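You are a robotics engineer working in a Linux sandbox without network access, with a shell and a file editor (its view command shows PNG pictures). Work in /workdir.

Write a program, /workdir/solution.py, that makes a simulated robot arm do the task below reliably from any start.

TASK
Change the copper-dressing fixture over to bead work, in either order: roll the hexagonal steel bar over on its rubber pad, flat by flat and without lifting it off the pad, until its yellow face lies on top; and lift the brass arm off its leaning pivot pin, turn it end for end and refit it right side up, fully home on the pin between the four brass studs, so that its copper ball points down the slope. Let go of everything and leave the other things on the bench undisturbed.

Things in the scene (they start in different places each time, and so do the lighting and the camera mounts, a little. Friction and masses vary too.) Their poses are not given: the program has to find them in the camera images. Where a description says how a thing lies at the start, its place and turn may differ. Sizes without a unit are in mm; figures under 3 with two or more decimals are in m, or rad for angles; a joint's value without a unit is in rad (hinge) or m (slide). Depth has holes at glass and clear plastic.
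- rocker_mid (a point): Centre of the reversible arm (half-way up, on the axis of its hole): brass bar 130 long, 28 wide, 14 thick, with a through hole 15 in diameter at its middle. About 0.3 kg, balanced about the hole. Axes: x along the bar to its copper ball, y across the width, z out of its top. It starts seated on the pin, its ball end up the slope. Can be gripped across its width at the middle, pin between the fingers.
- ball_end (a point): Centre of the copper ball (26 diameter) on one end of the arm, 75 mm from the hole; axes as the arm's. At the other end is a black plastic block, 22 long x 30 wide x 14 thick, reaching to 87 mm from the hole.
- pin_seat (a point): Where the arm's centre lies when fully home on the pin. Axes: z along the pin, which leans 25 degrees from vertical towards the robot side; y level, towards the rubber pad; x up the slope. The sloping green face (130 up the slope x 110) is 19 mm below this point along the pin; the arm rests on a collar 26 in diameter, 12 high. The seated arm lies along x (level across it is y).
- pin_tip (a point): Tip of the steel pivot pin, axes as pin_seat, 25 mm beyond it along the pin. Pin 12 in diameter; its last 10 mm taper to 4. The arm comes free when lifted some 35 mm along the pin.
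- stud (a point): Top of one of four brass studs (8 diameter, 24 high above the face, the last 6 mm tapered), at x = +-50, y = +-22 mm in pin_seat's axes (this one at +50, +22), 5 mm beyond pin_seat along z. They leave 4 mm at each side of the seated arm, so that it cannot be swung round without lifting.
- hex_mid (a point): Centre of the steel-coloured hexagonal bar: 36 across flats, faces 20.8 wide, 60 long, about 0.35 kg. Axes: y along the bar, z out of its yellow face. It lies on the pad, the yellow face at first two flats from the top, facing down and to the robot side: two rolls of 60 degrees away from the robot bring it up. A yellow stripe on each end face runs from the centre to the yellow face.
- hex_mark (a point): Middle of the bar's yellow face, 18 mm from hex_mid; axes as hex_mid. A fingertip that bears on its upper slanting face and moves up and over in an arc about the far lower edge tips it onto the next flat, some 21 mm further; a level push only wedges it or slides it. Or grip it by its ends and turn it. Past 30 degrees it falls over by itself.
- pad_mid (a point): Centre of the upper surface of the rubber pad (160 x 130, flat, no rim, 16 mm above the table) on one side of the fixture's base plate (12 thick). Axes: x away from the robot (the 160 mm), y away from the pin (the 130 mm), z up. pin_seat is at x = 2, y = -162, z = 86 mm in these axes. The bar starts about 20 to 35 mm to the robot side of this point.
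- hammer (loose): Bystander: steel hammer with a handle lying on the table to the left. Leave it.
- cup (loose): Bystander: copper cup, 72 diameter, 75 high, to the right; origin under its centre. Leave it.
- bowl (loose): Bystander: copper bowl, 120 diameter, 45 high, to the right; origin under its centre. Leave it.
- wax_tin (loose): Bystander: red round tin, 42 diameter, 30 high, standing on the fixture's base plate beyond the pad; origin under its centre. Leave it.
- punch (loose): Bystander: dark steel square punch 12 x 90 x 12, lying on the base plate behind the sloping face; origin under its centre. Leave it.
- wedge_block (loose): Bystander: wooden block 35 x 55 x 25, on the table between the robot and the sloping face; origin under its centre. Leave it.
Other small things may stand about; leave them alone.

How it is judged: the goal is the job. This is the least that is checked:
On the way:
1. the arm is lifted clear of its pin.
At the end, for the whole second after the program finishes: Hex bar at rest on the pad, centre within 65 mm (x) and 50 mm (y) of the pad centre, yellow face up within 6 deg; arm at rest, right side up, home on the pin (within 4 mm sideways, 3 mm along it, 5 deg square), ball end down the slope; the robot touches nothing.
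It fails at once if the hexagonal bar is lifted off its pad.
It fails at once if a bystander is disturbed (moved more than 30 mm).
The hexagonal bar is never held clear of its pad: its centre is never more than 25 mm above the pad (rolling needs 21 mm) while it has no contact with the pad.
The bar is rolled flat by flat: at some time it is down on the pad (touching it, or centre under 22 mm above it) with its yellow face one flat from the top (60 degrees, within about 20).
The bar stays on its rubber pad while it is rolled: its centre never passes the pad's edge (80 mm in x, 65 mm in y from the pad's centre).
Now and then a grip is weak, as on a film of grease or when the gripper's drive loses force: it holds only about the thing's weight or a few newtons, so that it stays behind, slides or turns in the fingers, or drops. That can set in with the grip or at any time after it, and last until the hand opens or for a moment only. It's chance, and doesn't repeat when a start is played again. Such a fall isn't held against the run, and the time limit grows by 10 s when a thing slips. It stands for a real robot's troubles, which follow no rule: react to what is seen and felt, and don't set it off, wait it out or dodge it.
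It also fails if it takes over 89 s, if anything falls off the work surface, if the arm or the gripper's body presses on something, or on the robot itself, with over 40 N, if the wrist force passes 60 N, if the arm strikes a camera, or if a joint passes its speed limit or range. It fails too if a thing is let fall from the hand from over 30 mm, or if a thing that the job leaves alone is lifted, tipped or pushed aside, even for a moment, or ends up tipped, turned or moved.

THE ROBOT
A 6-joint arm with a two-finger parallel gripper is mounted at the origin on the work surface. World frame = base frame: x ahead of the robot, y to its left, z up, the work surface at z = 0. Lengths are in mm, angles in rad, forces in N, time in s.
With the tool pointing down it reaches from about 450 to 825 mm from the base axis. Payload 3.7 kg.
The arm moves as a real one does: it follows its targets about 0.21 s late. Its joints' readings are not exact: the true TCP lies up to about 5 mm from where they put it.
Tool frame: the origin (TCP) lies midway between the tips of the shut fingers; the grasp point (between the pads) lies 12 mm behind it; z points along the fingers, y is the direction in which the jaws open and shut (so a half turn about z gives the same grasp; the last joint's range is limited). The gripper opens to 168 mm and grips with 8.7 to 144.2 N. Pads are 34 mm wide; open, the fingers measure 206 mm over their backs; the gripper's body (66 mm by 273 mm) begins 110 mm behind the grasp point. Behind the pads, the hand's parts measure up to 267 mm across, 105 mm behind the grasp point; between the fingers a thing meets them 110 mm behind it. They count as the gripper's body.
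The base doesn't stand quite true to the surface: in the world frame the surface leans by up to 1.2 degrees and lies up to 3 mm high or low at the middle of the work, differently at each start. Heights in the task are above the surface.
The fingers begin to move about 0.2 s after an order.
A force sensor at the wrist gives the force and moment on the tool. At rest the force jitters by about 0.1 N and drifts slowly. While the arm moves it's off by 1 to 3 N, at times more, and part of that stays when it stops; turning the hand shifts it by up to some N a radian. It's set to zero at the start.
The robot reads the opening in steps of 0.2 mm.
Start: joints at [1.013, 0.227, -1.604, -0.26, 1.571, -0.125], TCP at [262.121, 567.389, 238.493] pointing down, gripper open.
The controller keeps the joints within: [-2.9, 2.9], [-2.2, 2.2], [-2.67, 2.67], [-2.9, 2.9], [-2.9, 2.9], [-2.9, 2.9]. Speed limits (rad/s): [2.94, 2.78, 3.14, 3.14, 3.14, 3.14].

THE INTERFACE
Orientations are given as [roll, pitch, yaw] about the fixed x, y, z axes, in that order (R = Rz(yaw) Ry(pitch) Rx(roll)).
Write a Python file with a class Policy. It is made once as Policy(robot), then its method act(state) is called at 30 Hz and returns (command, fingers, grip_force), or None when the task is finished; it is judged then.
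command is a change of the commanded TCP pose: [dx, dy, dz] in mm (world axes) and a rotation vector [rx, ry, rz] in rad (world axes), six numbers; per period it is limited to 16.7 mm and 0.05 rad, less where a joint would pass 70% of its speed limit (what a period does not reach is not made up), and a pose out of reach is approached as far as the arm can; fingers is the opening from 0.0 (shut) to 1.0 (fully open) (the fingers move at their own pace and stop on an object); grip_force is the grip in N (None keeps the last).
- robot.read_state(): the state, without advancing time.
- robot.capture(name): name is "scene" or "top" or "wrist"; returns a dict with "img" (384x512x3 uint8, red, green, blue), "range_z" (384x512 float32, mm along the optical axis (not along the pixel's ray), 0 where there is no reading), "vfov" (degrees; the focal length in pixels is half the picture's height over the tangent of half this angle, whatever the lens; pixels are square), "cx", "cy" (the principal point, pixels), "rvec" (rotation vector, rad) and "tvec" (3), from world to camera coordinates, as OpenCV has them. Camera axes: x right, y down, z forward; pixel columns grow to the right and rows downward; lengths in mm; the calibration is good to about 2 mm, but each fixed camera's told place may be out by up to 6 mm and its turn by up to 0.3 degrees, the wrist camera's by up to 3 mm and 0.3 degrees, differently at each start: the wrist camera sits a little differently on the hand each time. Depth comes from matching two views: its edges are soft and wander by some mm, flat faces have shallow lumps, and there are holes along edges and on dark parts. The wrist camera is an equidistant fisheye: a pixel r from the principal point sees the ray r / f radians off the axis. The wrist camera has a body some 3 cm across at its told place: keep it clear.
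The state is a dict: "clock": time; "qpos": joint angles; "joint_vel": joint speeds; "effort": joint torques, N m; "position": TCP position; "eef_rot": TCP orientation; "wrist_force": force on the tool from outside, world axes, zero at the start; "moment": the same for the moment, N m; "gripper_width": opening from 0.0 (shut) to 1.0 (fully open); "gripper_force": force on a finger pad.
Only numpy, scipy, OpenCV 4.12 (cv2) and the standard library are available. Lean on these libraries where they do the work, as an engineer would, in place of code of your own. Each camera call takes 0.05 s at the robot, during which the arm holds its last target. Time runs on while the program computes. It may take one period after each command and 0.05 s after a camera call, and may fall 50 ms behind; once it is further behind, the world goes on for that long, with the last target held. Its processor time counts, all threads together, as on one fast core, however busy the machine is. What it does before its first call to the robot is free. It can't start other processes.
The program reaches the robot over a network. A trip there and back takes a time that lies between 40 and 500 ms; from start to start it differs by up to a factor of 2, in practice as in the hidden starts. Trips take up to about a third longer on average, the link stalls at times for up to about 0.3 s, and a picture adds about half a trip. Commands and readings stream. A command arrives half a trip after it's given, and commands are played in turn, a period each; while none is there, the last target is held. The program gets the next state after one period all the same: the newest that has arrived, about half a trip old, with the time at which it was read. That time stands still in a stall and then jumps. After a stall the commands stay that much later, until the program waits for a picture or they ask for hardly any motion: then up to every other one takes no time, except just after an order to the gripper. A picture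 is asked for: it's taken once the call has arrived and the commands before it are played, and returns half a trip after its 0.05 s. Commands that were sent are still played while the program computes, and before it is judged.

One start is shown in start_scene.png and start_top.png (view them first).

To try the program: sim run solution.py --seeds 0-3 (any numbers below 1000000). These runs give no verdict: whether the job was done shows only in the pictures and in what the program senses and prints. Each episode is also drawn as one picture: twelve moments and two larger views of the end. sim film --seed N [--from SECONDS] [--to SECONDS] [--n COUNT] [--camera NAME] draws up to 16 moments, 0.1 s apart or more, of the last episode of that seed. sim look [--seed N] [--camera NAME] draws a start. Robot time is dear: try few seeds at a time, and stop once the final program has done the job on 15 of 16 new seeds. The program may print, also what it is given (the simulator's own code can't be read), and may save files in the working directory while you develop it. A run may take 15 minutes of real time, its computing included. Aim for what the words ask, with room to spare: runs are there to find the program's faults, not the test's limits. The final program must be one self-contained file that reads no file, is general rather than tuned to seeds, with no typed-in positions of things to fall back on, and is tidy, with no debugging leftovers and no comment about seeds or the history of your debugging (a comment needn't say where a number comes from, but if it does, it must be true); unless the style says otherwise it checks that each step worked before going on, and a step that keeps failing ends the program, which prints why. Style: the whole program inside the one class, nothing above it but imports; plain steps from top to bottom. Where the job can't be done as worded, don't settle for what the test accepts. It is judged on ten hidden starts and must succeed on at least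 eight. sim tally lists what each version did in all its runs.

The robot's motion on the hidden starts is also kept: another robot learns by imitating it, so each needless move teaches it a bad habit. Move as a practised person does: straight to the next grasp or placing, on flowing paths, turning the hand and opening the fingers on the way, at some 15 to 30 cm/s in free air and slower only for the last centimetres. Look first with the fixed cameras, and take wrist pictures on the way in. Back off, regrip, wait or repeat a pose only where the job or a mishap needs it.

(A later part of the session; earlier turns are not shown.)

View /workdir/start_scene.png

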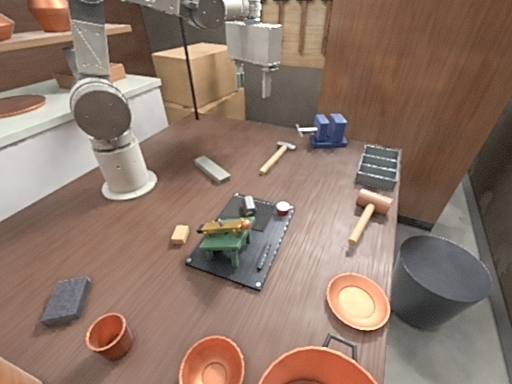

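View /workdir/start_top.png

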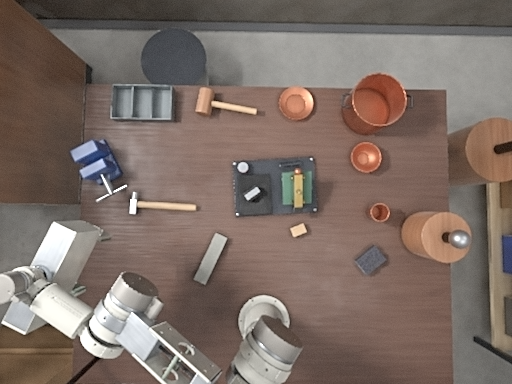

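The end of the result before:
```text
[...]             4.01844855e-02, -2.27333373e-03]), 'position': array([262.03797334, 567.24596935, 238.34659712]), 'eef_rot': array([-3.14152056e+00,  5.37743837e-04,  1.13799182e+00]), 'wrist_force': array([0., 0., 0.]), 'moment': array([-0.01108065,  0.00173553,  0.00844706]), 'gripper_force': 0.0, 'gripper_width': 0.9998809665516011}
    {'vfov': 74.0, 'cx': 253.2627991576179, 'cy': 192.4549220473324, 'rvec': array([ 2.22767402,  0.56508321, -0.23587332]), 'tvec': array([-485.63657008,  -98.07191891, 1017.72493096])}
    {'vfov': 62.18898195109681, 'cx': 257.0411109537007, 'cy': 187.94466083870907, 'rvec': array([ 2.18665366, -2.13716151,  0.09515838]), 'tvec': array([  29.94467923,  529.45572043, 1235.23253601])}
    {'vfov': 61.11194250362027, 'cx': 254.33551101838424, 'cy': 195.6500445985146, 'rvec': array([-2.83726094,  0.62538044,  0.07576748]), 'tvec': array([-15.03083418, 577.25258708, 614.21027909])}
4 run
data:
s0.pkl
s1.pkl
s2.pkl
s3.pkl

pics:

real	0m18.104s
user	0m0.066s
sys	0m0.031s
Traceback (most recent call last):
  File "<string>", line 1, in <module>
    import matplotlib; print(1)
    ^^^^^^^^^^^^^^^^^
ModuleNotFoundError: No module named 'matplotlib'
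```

```bash
cd /workdir; cat > v.py <<'E'
import pickle,cv2,numpy as np
from scipy.spatial.transform import Rotation as Ro
def cloud(c,fish=False):
    h,w=c['range_z'].shape; f=h/2/np.tan(np.radians(c['vfov'])/2)
    u,v=np.meshgrid(np.arange(w)-c['cx'],np.arange(h)-c['cy'])
    x,y=u/f,v/f
    if fish:
        r=np.hypot(x,y)+1e-9; k=np.tan(r)/r; x,y=x*k,y*k
    P=np.dstack([x,y,np.ones_like(x)])*c['range_z'][...,None]
    R=Ro.from_rotvec(c['rvec']).as_matrix()
    return (P-c['tvec'])@R
def hcol(z,lo,hi,valid):
    im=cv2.applyColorMap(np.clip((z-lo)/(hi-lo)*255,0,255).astype(np.uint8),cv2.COLORMAP_TURBO); im[~valid]=0; return im
if __name__=="__main__":
    rows=[]
    for i in range(4):
        d=pickle.load(open(f'data/s{i}.pkl','rb'))
        r=[]
        for n,(x,y) in (('top',(205,120)),('scene',(170,170))):
            c=d[n];P=cloud(c)
            for im in (c['img'][...,::-1],hcol(P[...,2],-10,120,c['range_z']>0)):
                r.append(cv2.resize(im[y:y+130,x:x+140],None,fx=3.4,fy=3.4,interpolation=cv2.INTER_CUBIC))
        rows.append(np.hstack(r))
        if i==0:
            for n in ('top','scene','wrist'):
                c=d[n];R=Ro.from_rotvec(c['rvec']).as_matrix(); C=-R.T@c['tvec'];print(n,C)
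            Rt=Ro.from_euler('xyz',d['st']['eef_rot']).as_matrix()
            print(Rt.T@(C-d['st']['position']), Rt.T@R.T)
            cv2.imwrite('w.png',cv2.resize(np.hstack([c['img'][...,::-1],hcol(cloud(c,1)[...,2],-10,120,c['range_z']>0)]),None,fx=1.5,fy=1.5))
    cv2.imwrite('o.png',np.vstack(rows))
E
python3 v.py
```

View /workdir/o.png

View /workdir/w.png

```text
top [ 399.87845588   22.45608411 1283.20396139]
scene [ 811.46869861 -510.38259203  601.87471745]
wrist [310.94482798 635.27435998 458.73799025]
[  82.14960763   15.8490544  -220.4367437 ] [[-1.09703827e-03 -9.71245707e-01 -2.38076822e-01]
 [ 9.99999398e-01 -1.07149788e-03 -2.36687836e-04]
 [-2.52167664e-05 -2.38076939e-01  9.71246298e-01]]
```

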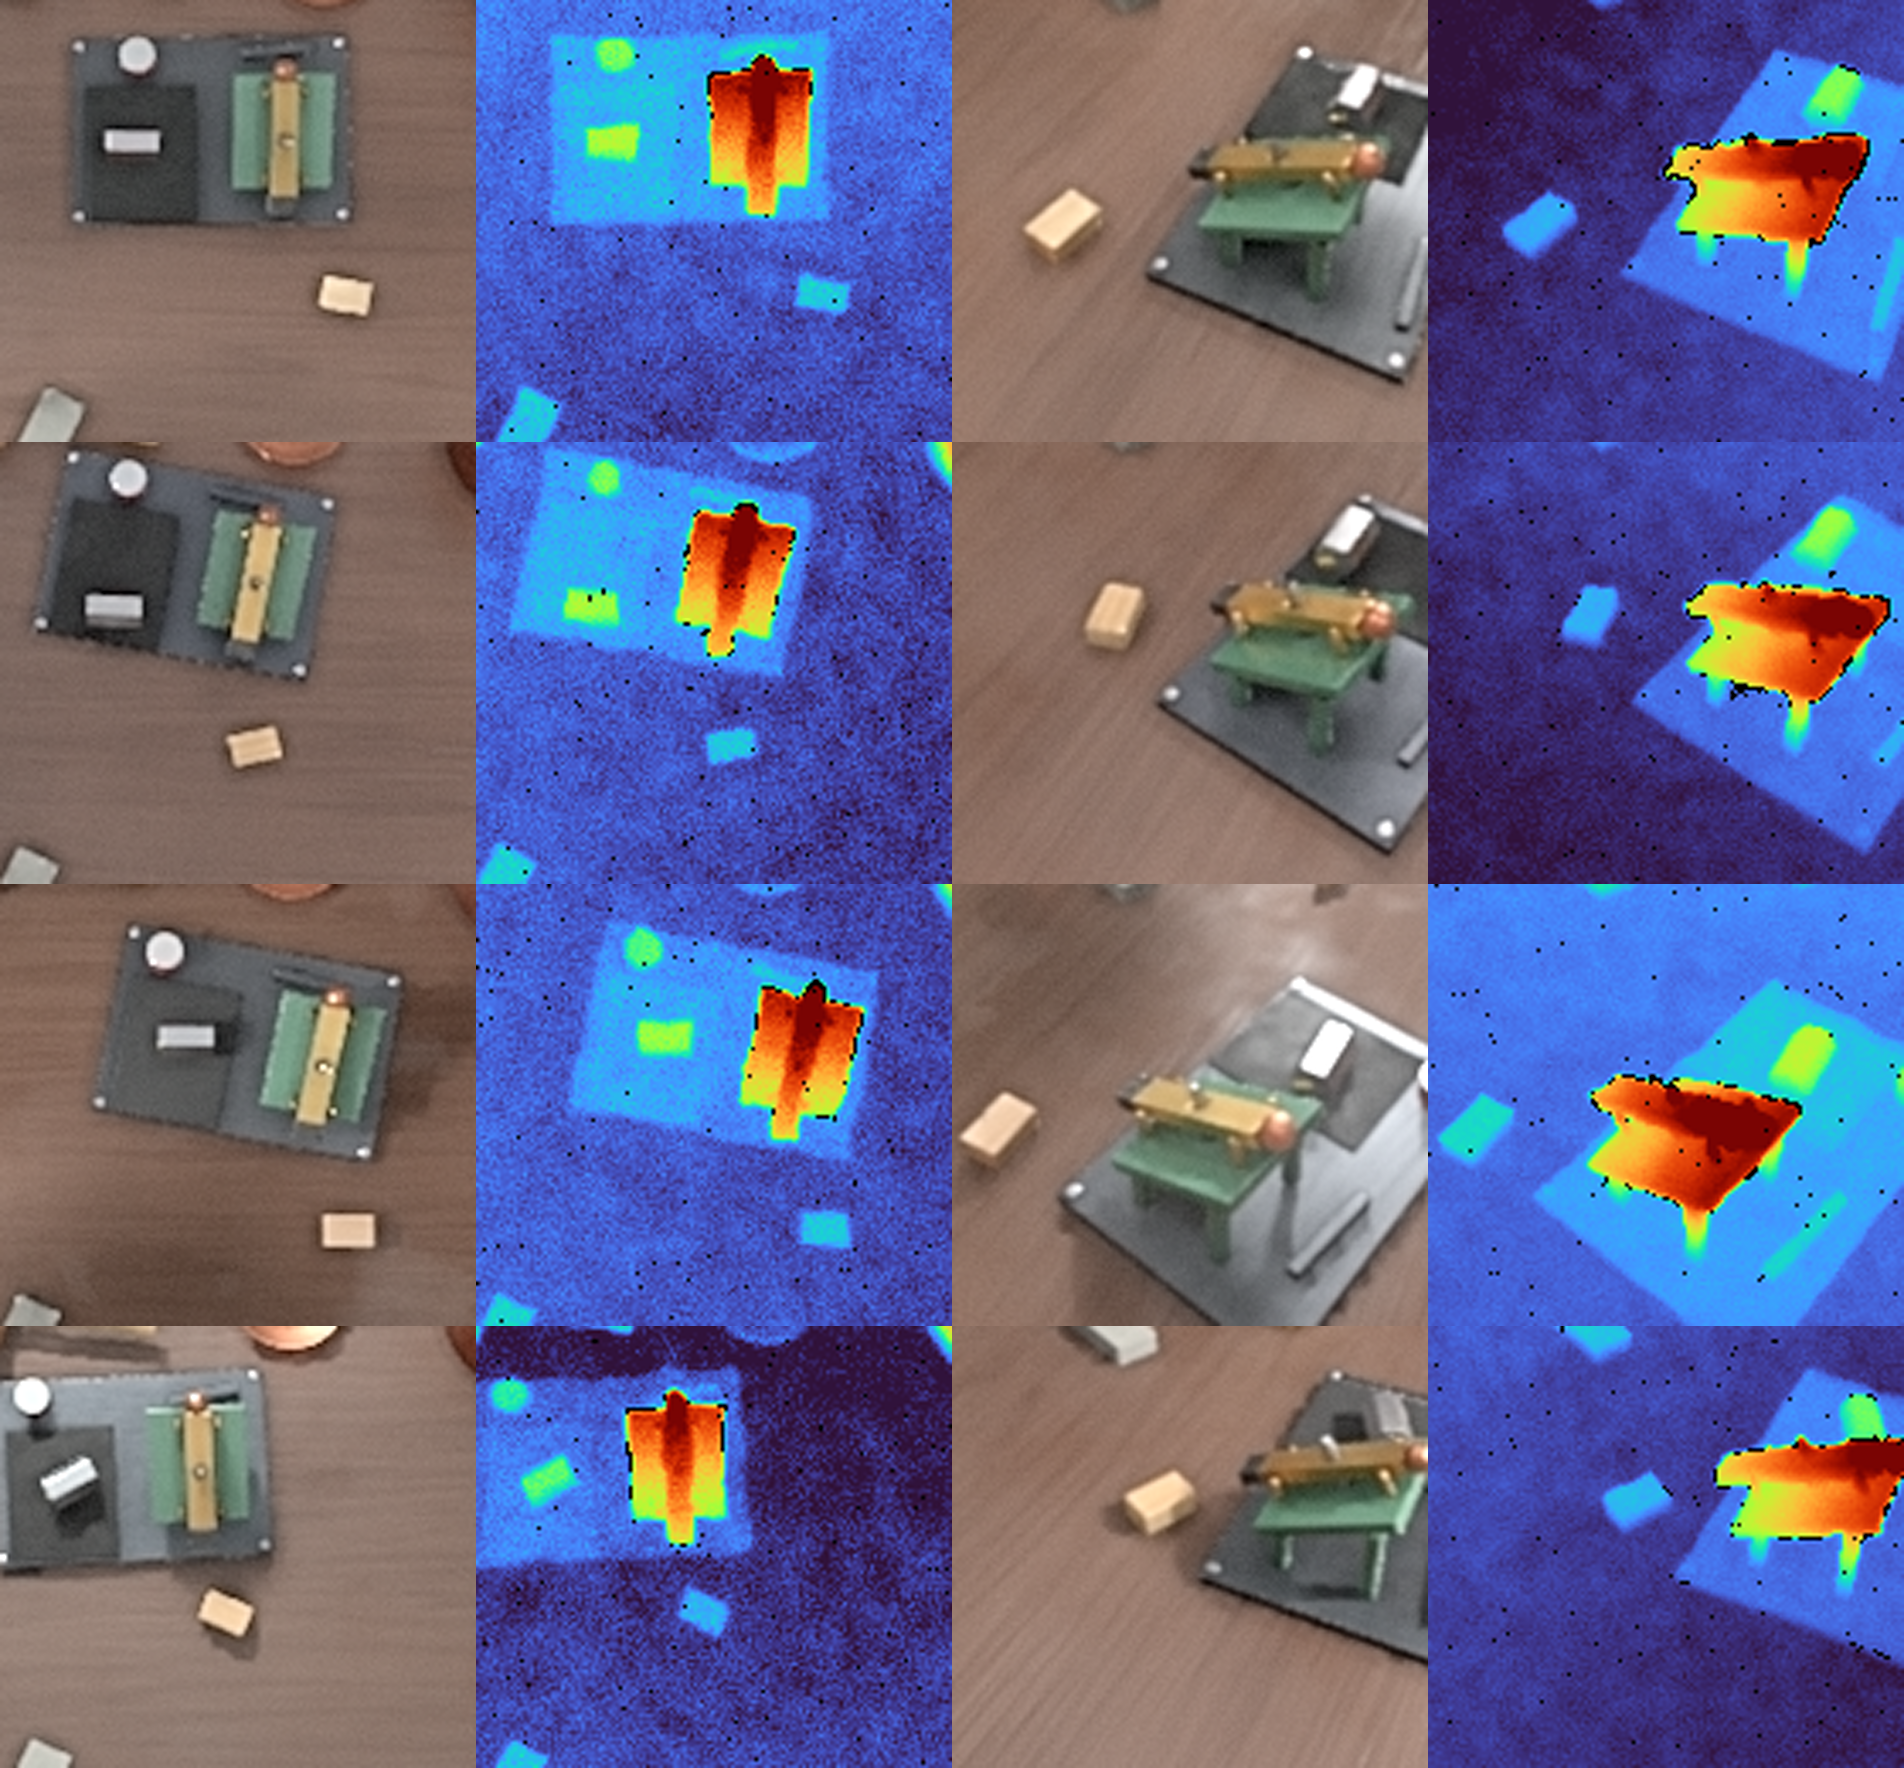

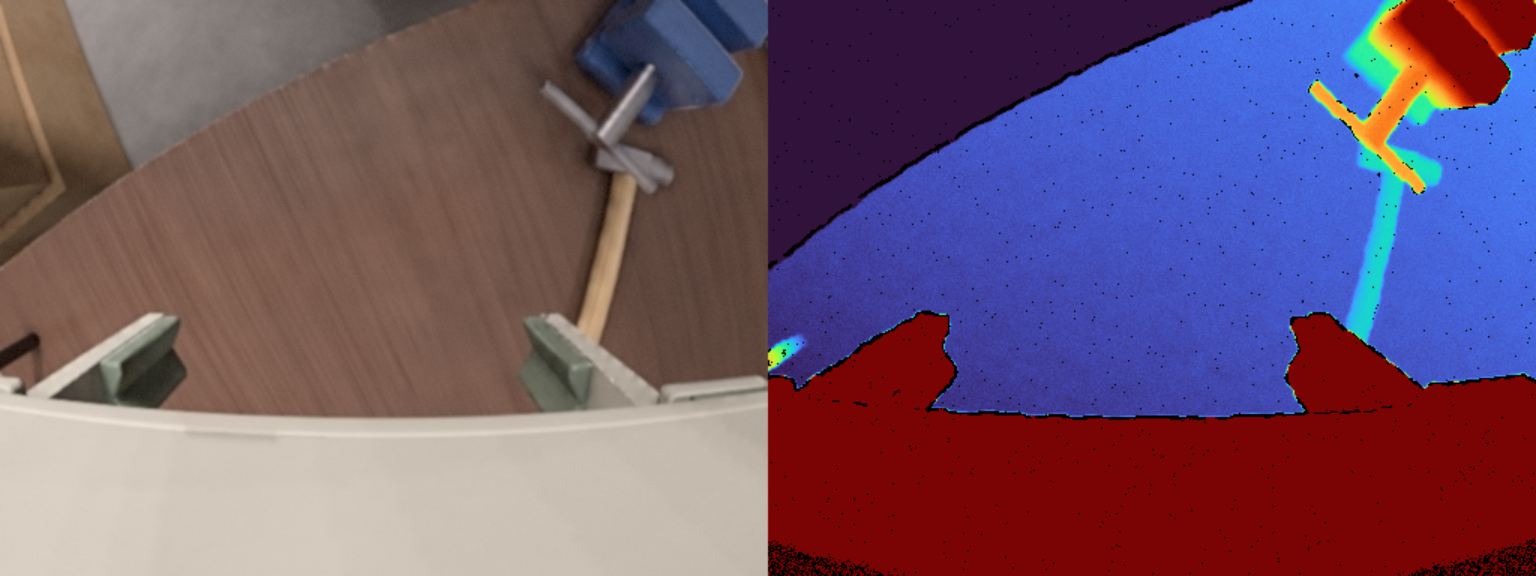

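```bash
cd /workdir; cat > ex1.py <<'E'
import numpy as np, pickle, cv2, os
from scipy.spatial.transform import Rotation as Ro
class Policy:
    def __init__(s, robot):
        s.r=robot; s.g=None; s.log=[]; s.pics=[]; s.f=1.0
    def act(s, st):
        s.st=st
        if s.g is None:
            s.p=st['position'].copy(); s.R=Ro.from_euler('xyz',st['eef_rot']); s.g=s.job()
        s.log.append(dict(st,cp=s.p.copy(),cr=s.R.as_rotvec(),f=s.f))
        c=next(s.g,None)
        if c is None: pickle.dump((s.log,s.pics),open('/workdir/data/ex1.pkl','wb'))
        return c
    def go(s,p,R,T):
        n=int(T*30); p0,R0=s.p,s.R; rv=(R*R0.inv()).as_rotvec()
        for i in range(1,n+1):
            t=i/n;t=t*t*(3-2*t)
            pn=p0+(p-p0)*t; Rn=Ro.from_rotvec(rv*t)*R0
            c=np.r_[pn-s.p,(Rn*s.R.inv()).as_rotvec()]; s.p,s.R=pn,Rn
            yield c,s.f,20
    def wait(s,T):
        for i in range(int(T*30)): yield np.zeros(6),s.f,20
    def cap(s,*names):
        for n in names: s.pics.append((n,s.r.capture(n),s.r.read_state()))
    def job(s):
        def O(yaw,pitch=0,roll=0): return Ro.from_euler('xy',[roll,pitch])*Ro.from_euler('xyz',[np.pi,0,yaw])
        s.cap('top','scene')
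        s.f=0.5
        yield from s.go(np.array([560,70,130.]),O(0,-.5),2.5)
        s.cap('wrist'); yield from s.wait(1); s.cap('wrist','scene')
        yield from s.go(np.array([580,70,100.]),O(0,0),1.5)
        yield from s.wait(1); s.cap('wrist','scene')
        s.f=0
        yield from s.go(np.array([600,70,220.]),O(0,.3,.2),1.5)
        yield from s.wait(1); s.cap('wrist','scene')
        s.f=.35
        yield from s.go(np.array([560,-90,180.]),O(0,-.436),1.5)
        s.cap('wrist');yield from s.wait(1); s.cap('wrist','scene')
        yield from s.go(np.array([560,-90,180.]),O(-2.6,-.436),2.5)
        yield from s.wait(1); s.cap('wrist','scene')
        yield from s.go(np.array([690,-330,330.]),O(-1.0,-.3,-.3),2.5)
        s.f=.4
        yield from s.wait(1); s.cap('wrist','scene')
E
python3 - <<'E'
import pickle,numpy as np,cv2
from v import *
for i in range(4):
    d=pickle.load(open(f'data/s{i}.pkl','rb'));c=d['top'];P=cloud(c);im=c['img'].astype(int)
    g=(im[...,1]-im[...,0]>15)&(im[...,1]-im[...,2]>10)&(P[...,2]>40)&(P[...,2]<130)
    print(P[g].mean(0),g.sum())
E
```

```text
[640.02656334 -71.54062253  88.8469858 ] 518
[661.19921843 -68.98283604  87.16695109] 394
[ 612.0745495  -138.55468224   84.54656299] 518
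[652.08131465   4.32887891  77.43814088] 481
```

```bash
cd /workdir; sed -i 's/\[560,70,130.\]/[570,95,120.]/; s/\[580,70,100.\]/[605,95,100.]/; s/\[560,-90,180.\]/[597,-72,180.]/g' ex1.py; time sim run ex1.py --seeds 0; ls pics; python3 - <<'E'
import pickle,numpy as np,cv2
from v import *
log,pics=pickle.load(open('data/ex1.pkl','rb'))
W=[p for p in pics if p[0]=='wrist'];S=[p for p in pics if p[0]=='scene']
t=[np.hstack([c['img'][...,::-1],hcol(cloud(c,1)[...,2],0,150,c['range_z']>0)]) for n,c,s in W]
cv2.imwrite('w.png',np.vstack([np.hstack(t[i:i+2]) for i in range(0,8,2)]))
t=[c['img'][...,::-1] for n,c,s in S[1:]]
cv2.imwrite('o.png',np.vstack([np.hstack(t[i:i+3]) for i in range(0,6,3)]))
E
```

View /workdir/w.png

View /workdir/o.png

```text
seed 0: ran (23.17 s)
  peaks (forces smoothed over 0.04 s; joint_speed as a share of its limit): {'wrist_N': 1.22, 'joint_speed': 0.49}
seed 0 drawn, picture: /workdir/pics/film_5_0.png
1 run
film_5_0.png

real	1m12.932s
user	0m0.076s
sys	0m0.021s
```

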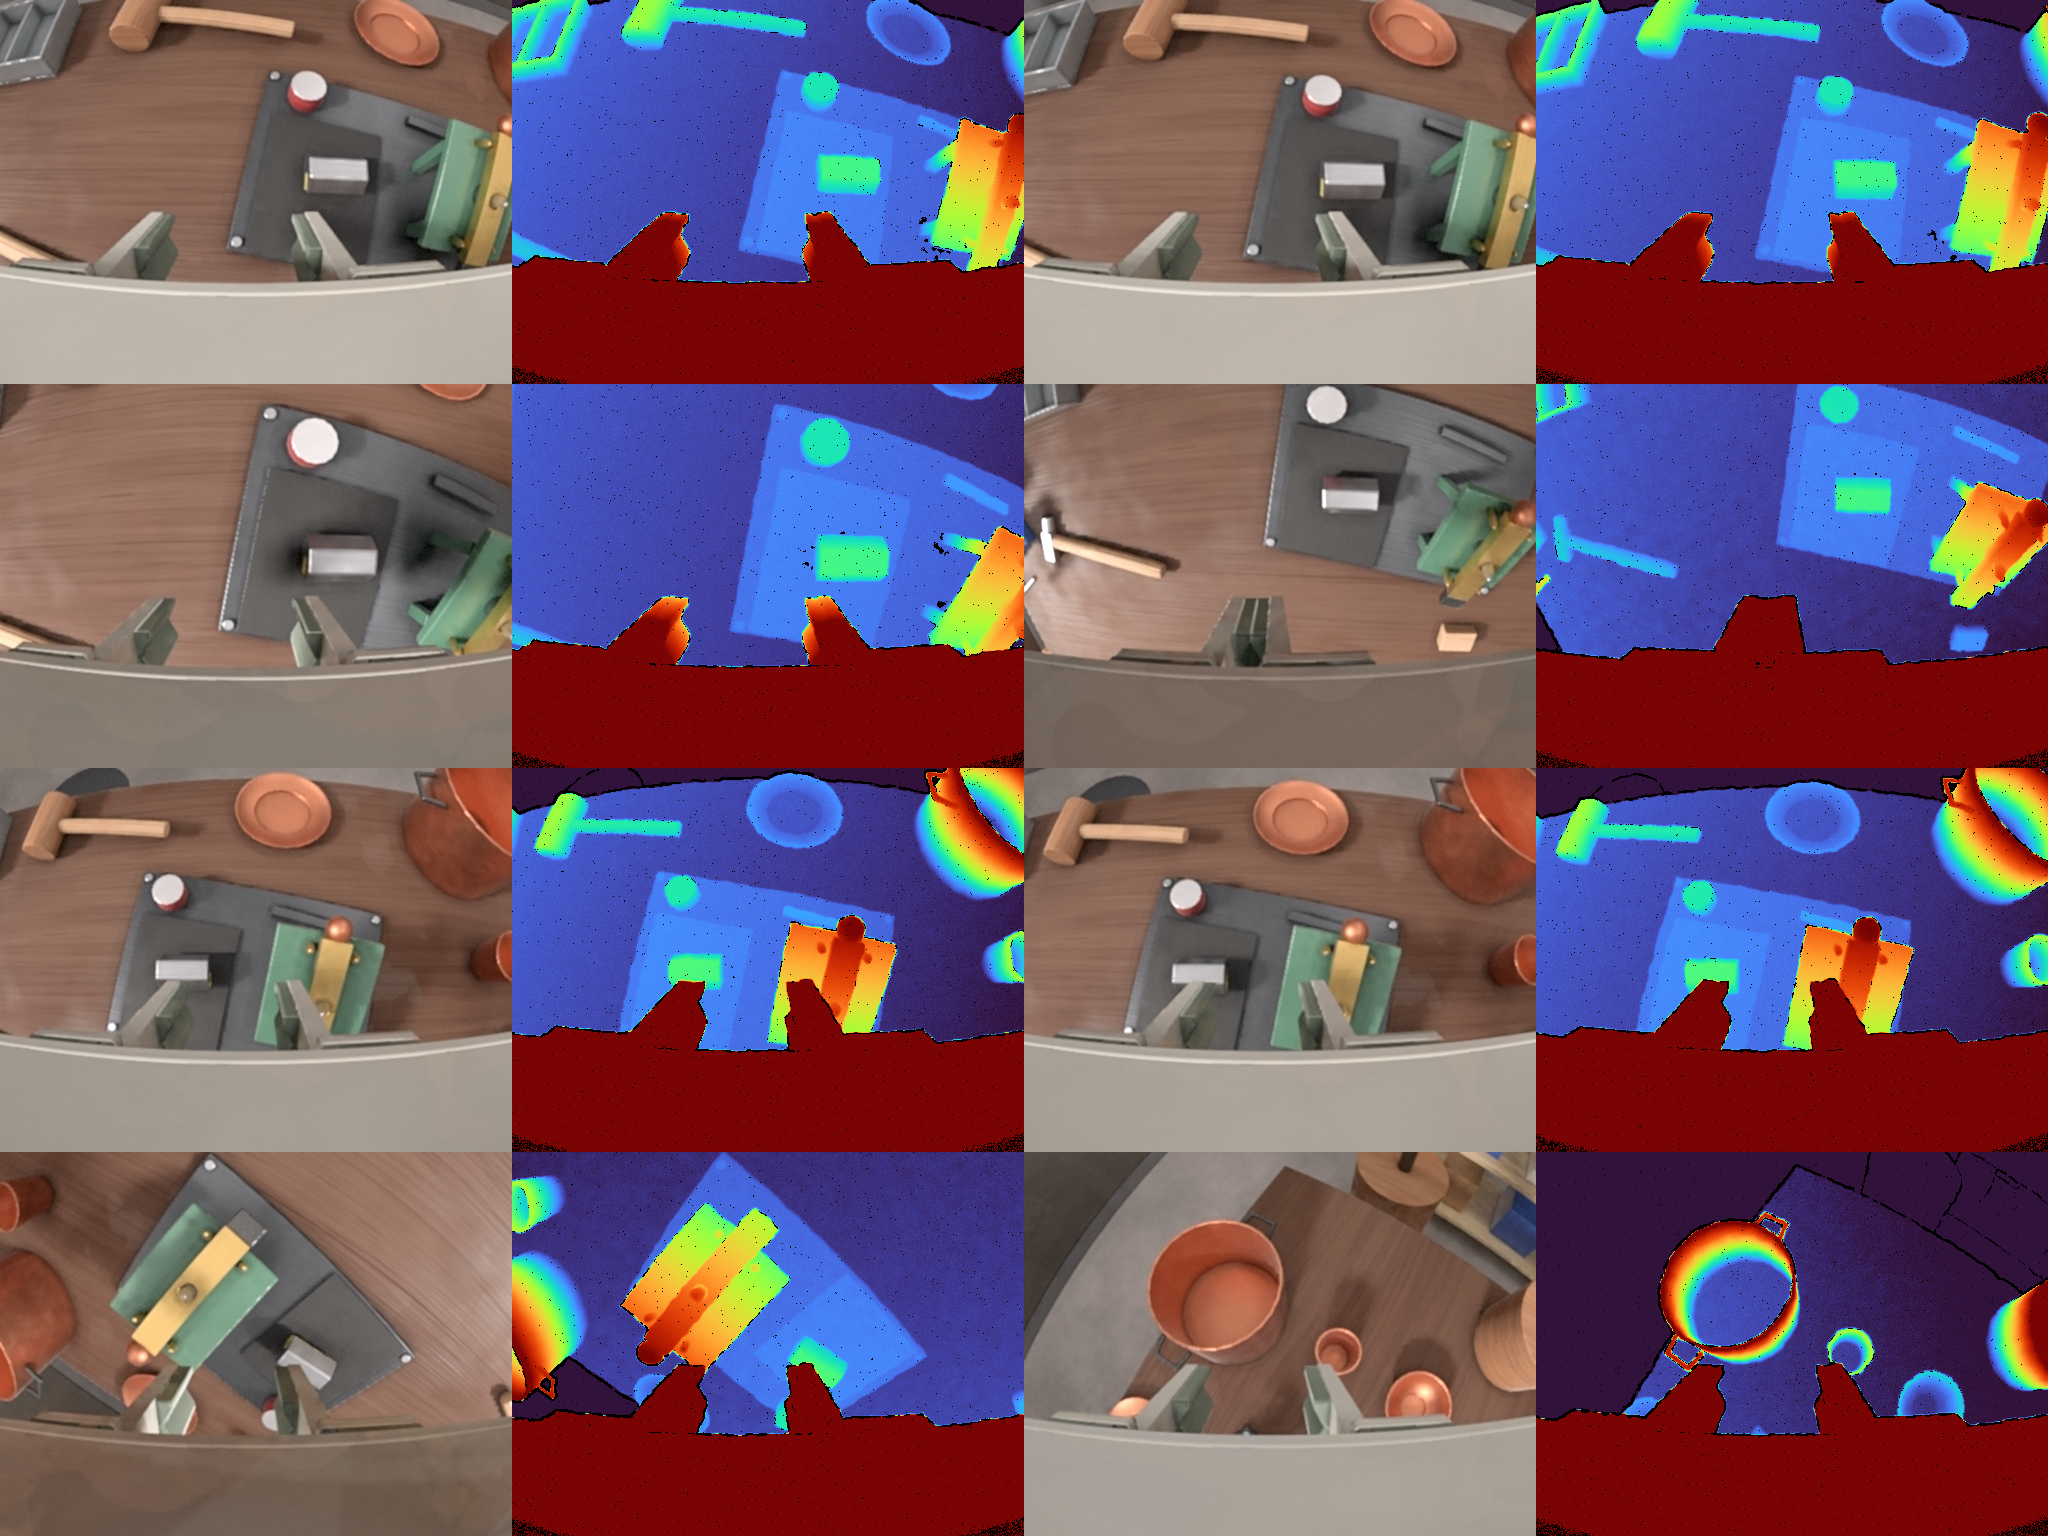

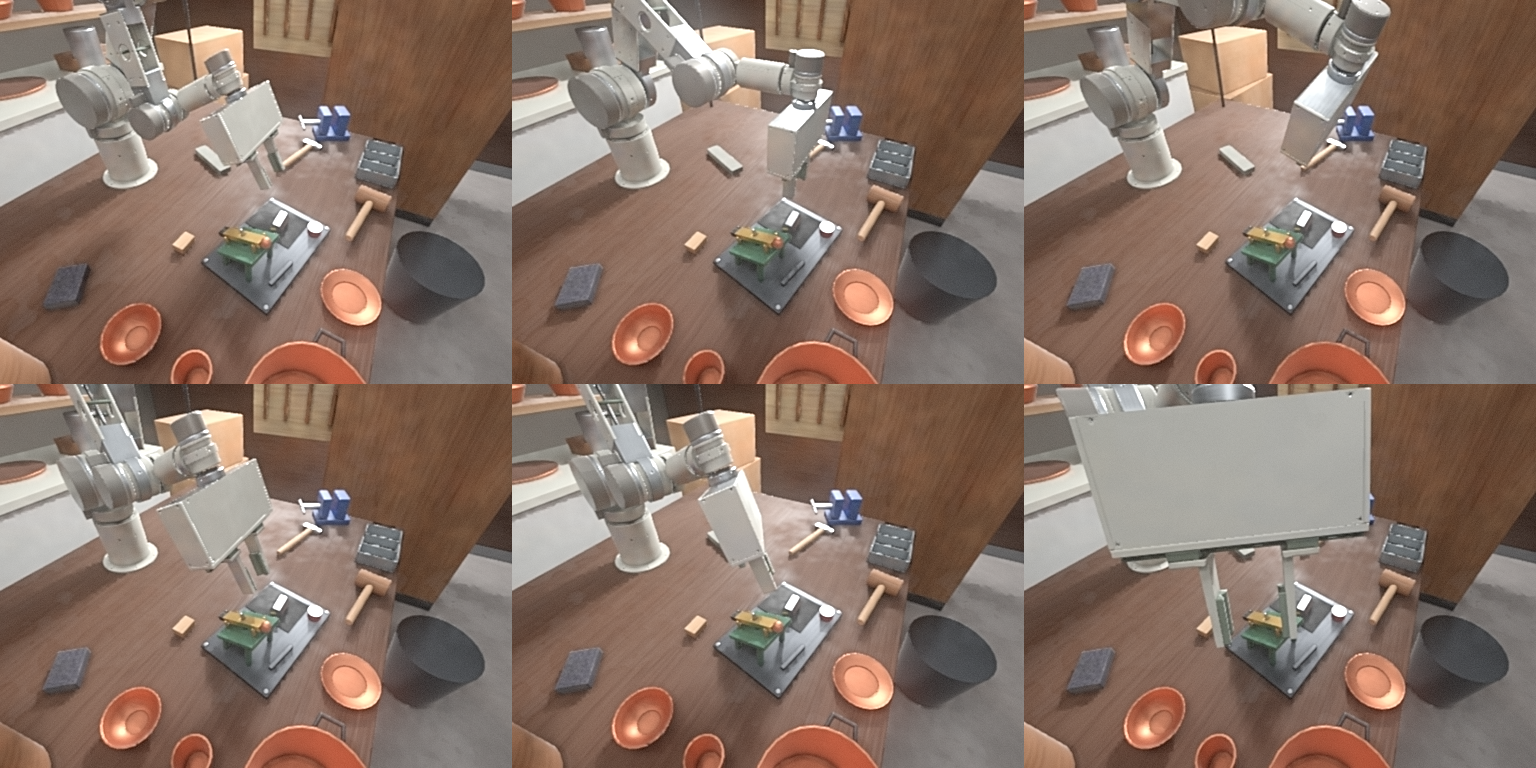

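```bash
cd /workdir; cat > kin.py <<'E'
import pickle,numpy as np,cv2
from v import *
from scipy.optimize import least_squares
log,pics=pickle.load(open('data/ex1.pkl','rb'))
Q=np.array([l['qpos'] for l in log]);P=np.array([l['position'] for l in log]);R=Ro.from_euler('xyz',[l['eef_rot'] for l in log])
np.set_printoptions(precision=3,suppress=True,linewidth=150)
for n,c,s in pics:
    if n=='wrist': print(s['clock'],s['qpos'],s['position'],s['wrist_force'],s['moment'])
def fk(x,Q):
    ax=x[:18].reshape(6,3);pt=x[18:36].reshape(6,3)
    p=np.tile(x[36:39],(len(Q),1));r=Ro.from_rotvec(np.tile(x[39:42],(len(Q),1)))
    for j in range(5,-1,-1):
        rj=Ro.from_rotvec(Q[:,j:j+1]*ax[j]/np.linalg.norm(ax[j]))
        p=rj.apply(p-pt[j])+pt[j]; r=rj*r
    return p,r
best=None
rng=np.random.default_rng(0)
I=np.arange(0,len(Q),6)
for a5 in([0,0,1],[0,0,-1],[1,0,0],[-1,0,0]):
  for a6 in ([0,1,0],[0,-1,0]):
    x0=np.r_[0,0,1, 0,1,0, 0,-1,0, 0,1,0, a5,a6, 0,0,0, 0,0,300, 0,0,700, 0,0,1000, 0,0,1200,0,0,1200, 0,200,1200, rng.normal(size=3)].astype(float)
    def res(x):
        p,r=fk(x,Q[I]);return np.r_[(p-P[I]).ravel(),300*(r*R[I].inv()).as_rotvec().ravel(),1e-4*(x-x0)]
    s=least_squares(res,x0,max_nfev=60)
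    if best is None or s.cost<best.cost:best=s
x=best.x;print(best.cost);a=x[:18].reshape(6,3);print(a/np.linalg.norm(a,axis=1)[:,None],x[18:39].reshape(7,3),Ro.from_rotvec(x[39:]).as_matrix())
# tracking
for l in log[::12]: print(round(l['clock'],2),l['position']-l['cp'],l['wrist_force'],round(l['gripper_width']*168,1))
E
python3 kin.py; python3 - <<'E'
import pickle,numpy as np,cv2
from v import *
log,pics=pickle.load(open('data/ex1.pkl','rb'))
W=[p for p in pics if p[0]=='wrist'];S=[p for p in pics if p[0]=='scene']
a=cv2.resize(S[-1][1]['img'][140:290,130:330,::-1],None,fx=5,fy=5,interpolation=cv2.INTER_CUBIC)
b=cv2.resize(W[6][1]['img'][170:320,130:330,::-1],None,fx=5,fy=5,interpolation=cv2.INTER_CUBIC)
out=[]
for k in(1,3):
  n,c,s=W[k];Rt=Ro.from_euler('xyz',s['eef_rot']).as_matrix();T=(cloud(c,1)-s['position'])@Rt
  T=T[(c['range_z']>0)&(T[...,2]<20)&(T[...,2]>-118)&(abs(T[...,1])<75)&(abs(T[...,0])<40)]
  im=np.full((750,1000,3),255,np.uint8)
  for t in T:
    col=[int(v) for v in cv2.applyColorMap(np.uint8([[np.clip((t[2]+80)*3,0,255)]]),cv2.COLORMAP_TURBO)[0,0]]
    cv2.circle(im,(int(500+t[1]*6),int(200-t[0]*6)),1,col,-1)
    cv2.circle(im,(int(500+t[1]*6),int(720+t[2]*3)),1,col,-1)
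  for g in range(-70,71,10): cv2.line(im,(500+g*6,0),(500+g*6,750),(200,200,200))
  for g in range(-30,31,10): cv2.line(im,(0,200+g*6),(1000,200+g*6),(200,200,200))
  for g in range(-100,11,10): cv2.line(im,(0,720+g*3),(1000,720+g*3),(200,200,200))
  out.append(im)
cv2.imwrite('o.png',np.vstack([np.hstack([a,b]),np.hstack(out)]))
E
```

View /workdir/o.png

```text
3.175 [ 0.047  0.481 -2.46  -1.865  1.549  0.033] [567.176  97.607 120.772] [ 0.888 -1.668 -0.528] [-0.126  1.223 -0.044]
4.4167 [ 0.041  0.492 -2.455 -1.877  1.551  0.036] [570.11   95.176 120.523] [ 0.516 -0.493  0.336] [-0.042  1.284  0.002]
7.4083 [ 0.028  0.383 -1.874 -0.687  1.571  0.028] [605.105  95.159 100.52 ] [ 0.449 -0.561  0.045] [-0.054 -0.046 -0.013]
10.3833 [-0.102  0.441 -1.211  0.236  1.74  -0.098] [600.101  70.173 220.519] [ 0.564 -0.952 -0.308] [-0.6   -0.847 -0.003]
12.3917 [-0.316  0.188 -2.318 -1.335  1.701 -0.286] [596.733 -70.079 179.683] [-0.551 -0.733 -0.751] [-0.122  1.167 -0.028]
13.625 [-0.32   0.198 -2.331 -1.376  1.704 -0.292] [597.111 -71.83  180.522] [ 0.676 -0.721  0.387] [-0.062  1.117 -0.006]
17.625 [-0.319  0.197 -2.329 -1.371  1.703  2.289] [597.105 -71.824 180.511] [-0.826 -1.75  -0.455] [-0.078  1.169 -0.023]
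21.5833 [-0.496  0.363 -1.508 -0.704  1.444  0.504] [ 690.056 -329.791  330.422] [ 0.287 -1.348  0.363] [ 0.722  0.722 -0.004]
0.0009988147755877416
[[-0.  0.  1.]
 [ 0.  1. -0.]
 [-0. -1.  0.]
 [ 0.  1. -0.]
 [-0.  0.  1.]
 [-0. -1.  0.]] [[   0.       0.      -0.   ]
 [  -0.      -0.     309.58 ]
 [   0.       0.     644.18 ]
 [   0.      -0.001  969.92 ]
 [   0.      78.    1200.   ]
 [   0.       0.    1200.08 ]
 [   0.    -235.39  1200.08 ]] [[-0. -1. -0.]
 [ 0.  0. -1.]
 [ 1. -0.  0.]]
0.0 [0. 0. 0.] [0. 0. 0.] 168.0
0.81 [-19.887  30.946   7.676] [-1.251  1.08   0.146] 161.7
1.23 [-45.403  70.585  18.089] [ 0.188  1.153 -0.139] 98.2
1.62 [-59.766  94.31   24.89 ] [-0.508  1.808  1.235] 84.0
2.02 [-59.954  96.48   26.519] [ 0.605 -0.628  0.523] 84.0
2.41 [-49.193  79.229  22.416] [ 1.881 -0.683 -0.176] 84.0
2.83 [-24.449  36.206   9.438] [ 0.612 -0.341  0.393] 84.0
3.48 [0.121 1.037 1.749] [ 0.483 -0.55   0.513] 84.0
3.87 [0.106 0.274 0.644] [ 0.514 -0.682  0.207] 84.0
4.77 [-0.339  0.175  0.77 ] [ 0.388 -0.639  0.247] 84.0
5.17 [-7.704  0.167  3.13 ] [-0.222 -1.772  0.274] 84.0
5.55 [-11.221   0.22    7.19 ] [ 0.423 -0.337  1.667] 84.0
5.97 [-7.091  0.206  6.621] [ 1.29  -1.242  0.963] 84.0
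6.38 [-0.054  0.128  2.116] [ 1.597 -0.68  -0.321] 84.0
6.77 [0.064 0.157 0.86 ] [ 0.599 -0.657  0.035] 84.0
7.17 [0.09  0.159 0.536] [ 0.531 -0.447  0.059] 84.0
8.06 [ -0.123   4.489 -19.935] [ 0.493  0.038 -1.343] 76.6
8.44 [  1.709   8.523 -39.421] [-0.252 -1.163 -0.514] 18.0
8.85 [  2.647   7.212 -33.289] [-0.39  -0.177 -1.119] 0.5
9.23 [ 1.562  1.782 -9.08 ] [ 0.556 -0.696 -0.269] 0.5
9.65 [0.001 0.247 0.545] [ 0.745 -1.018 -0.248] 0.5
10.04 [0.037 0.317 0.525] [ 0.501 -0.876 -0.269] 0.5
10.92 [ 0.505 14.876  4.618] [ 0.889 -0.857 -0.005] 0.5
11.31 [ 2.197 44.952 12.134] [ 0.916 -1.329  0.523] 46.9
11.72 [ 3.341 45.707 14.042] [ 1.027 -1.851  1.873] 58.8
12.13 [ 2.115 18.542  6.884] [ 0.639 -1.26  -0.403] 58.8
12.78 [0.481 0.301 1.539] [ 0.555 -0.438  0.456] 58.8
13.18 [0.156 0.236 0.615] [ 0.81  -0.641  0.423] 58.8
14.07 [0.109 0.17  0.517] [ 0.717 -0.633  0.394] 58.8
14.47 [0.104 0.168 0.506] [ 0.718 -0.706  0.568] 58.8
14.88 [0.106 0.166 0.506] [ 0.612 -2.1   -0.656] 58.8
15.26 [0.101 0.168 0.497] [ 0.175 -1.649 -0.323] 58.8
15.67 [-0.064  0.227  0.192] [ 1.542 -1.907 -0.507] 58.8
16.06 [-0.334  0.316 -0.31 ] [ 0.376 -2.382  0.164] 58.8
16.4 [-0.476  0.362 -0.573] [-1.731 -2.343  0.093] 58.8
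16.88 [-0.126  0.06   0.041] [-0.675 -1.546 -0.291] 58.8
17.26 [0.078 0.131 0.468] [-0.795 -1.639 -0.29 ] 58.8
18.13 [-3.576 10.422 -5.492] [-1.138 -1.597 -0.423] 58.8
18.55 [-11.521  33.423 -18.518] [-1.848 -1.384  0.572] 58.8
18.94 [-19.4    55.702 -31.339] [-0.289 -0.556 -0.281] 58.8
19.34 [-20.979  60.616 -32.724] [-0.525 -2.735 -2.623] 58.8
19.75 [-17.977  51.989 -27.704] [-1.204 -2.515  0.742] 58.8
20.14 [-11.382  33.221 -16.977] [ 0.862 -3.539  0.275] 58.8
20.52 [-1.998  6.511 -1.763] [ 0.066 -2.812  0.717] 58.8
20.95 [0.068 0.552 0.782] [ 0.275 -1.447  0.488] 67.0
21.35 [0.056 0.237 0.448] [ 0.321 -1.479  0.446] 67.2
```

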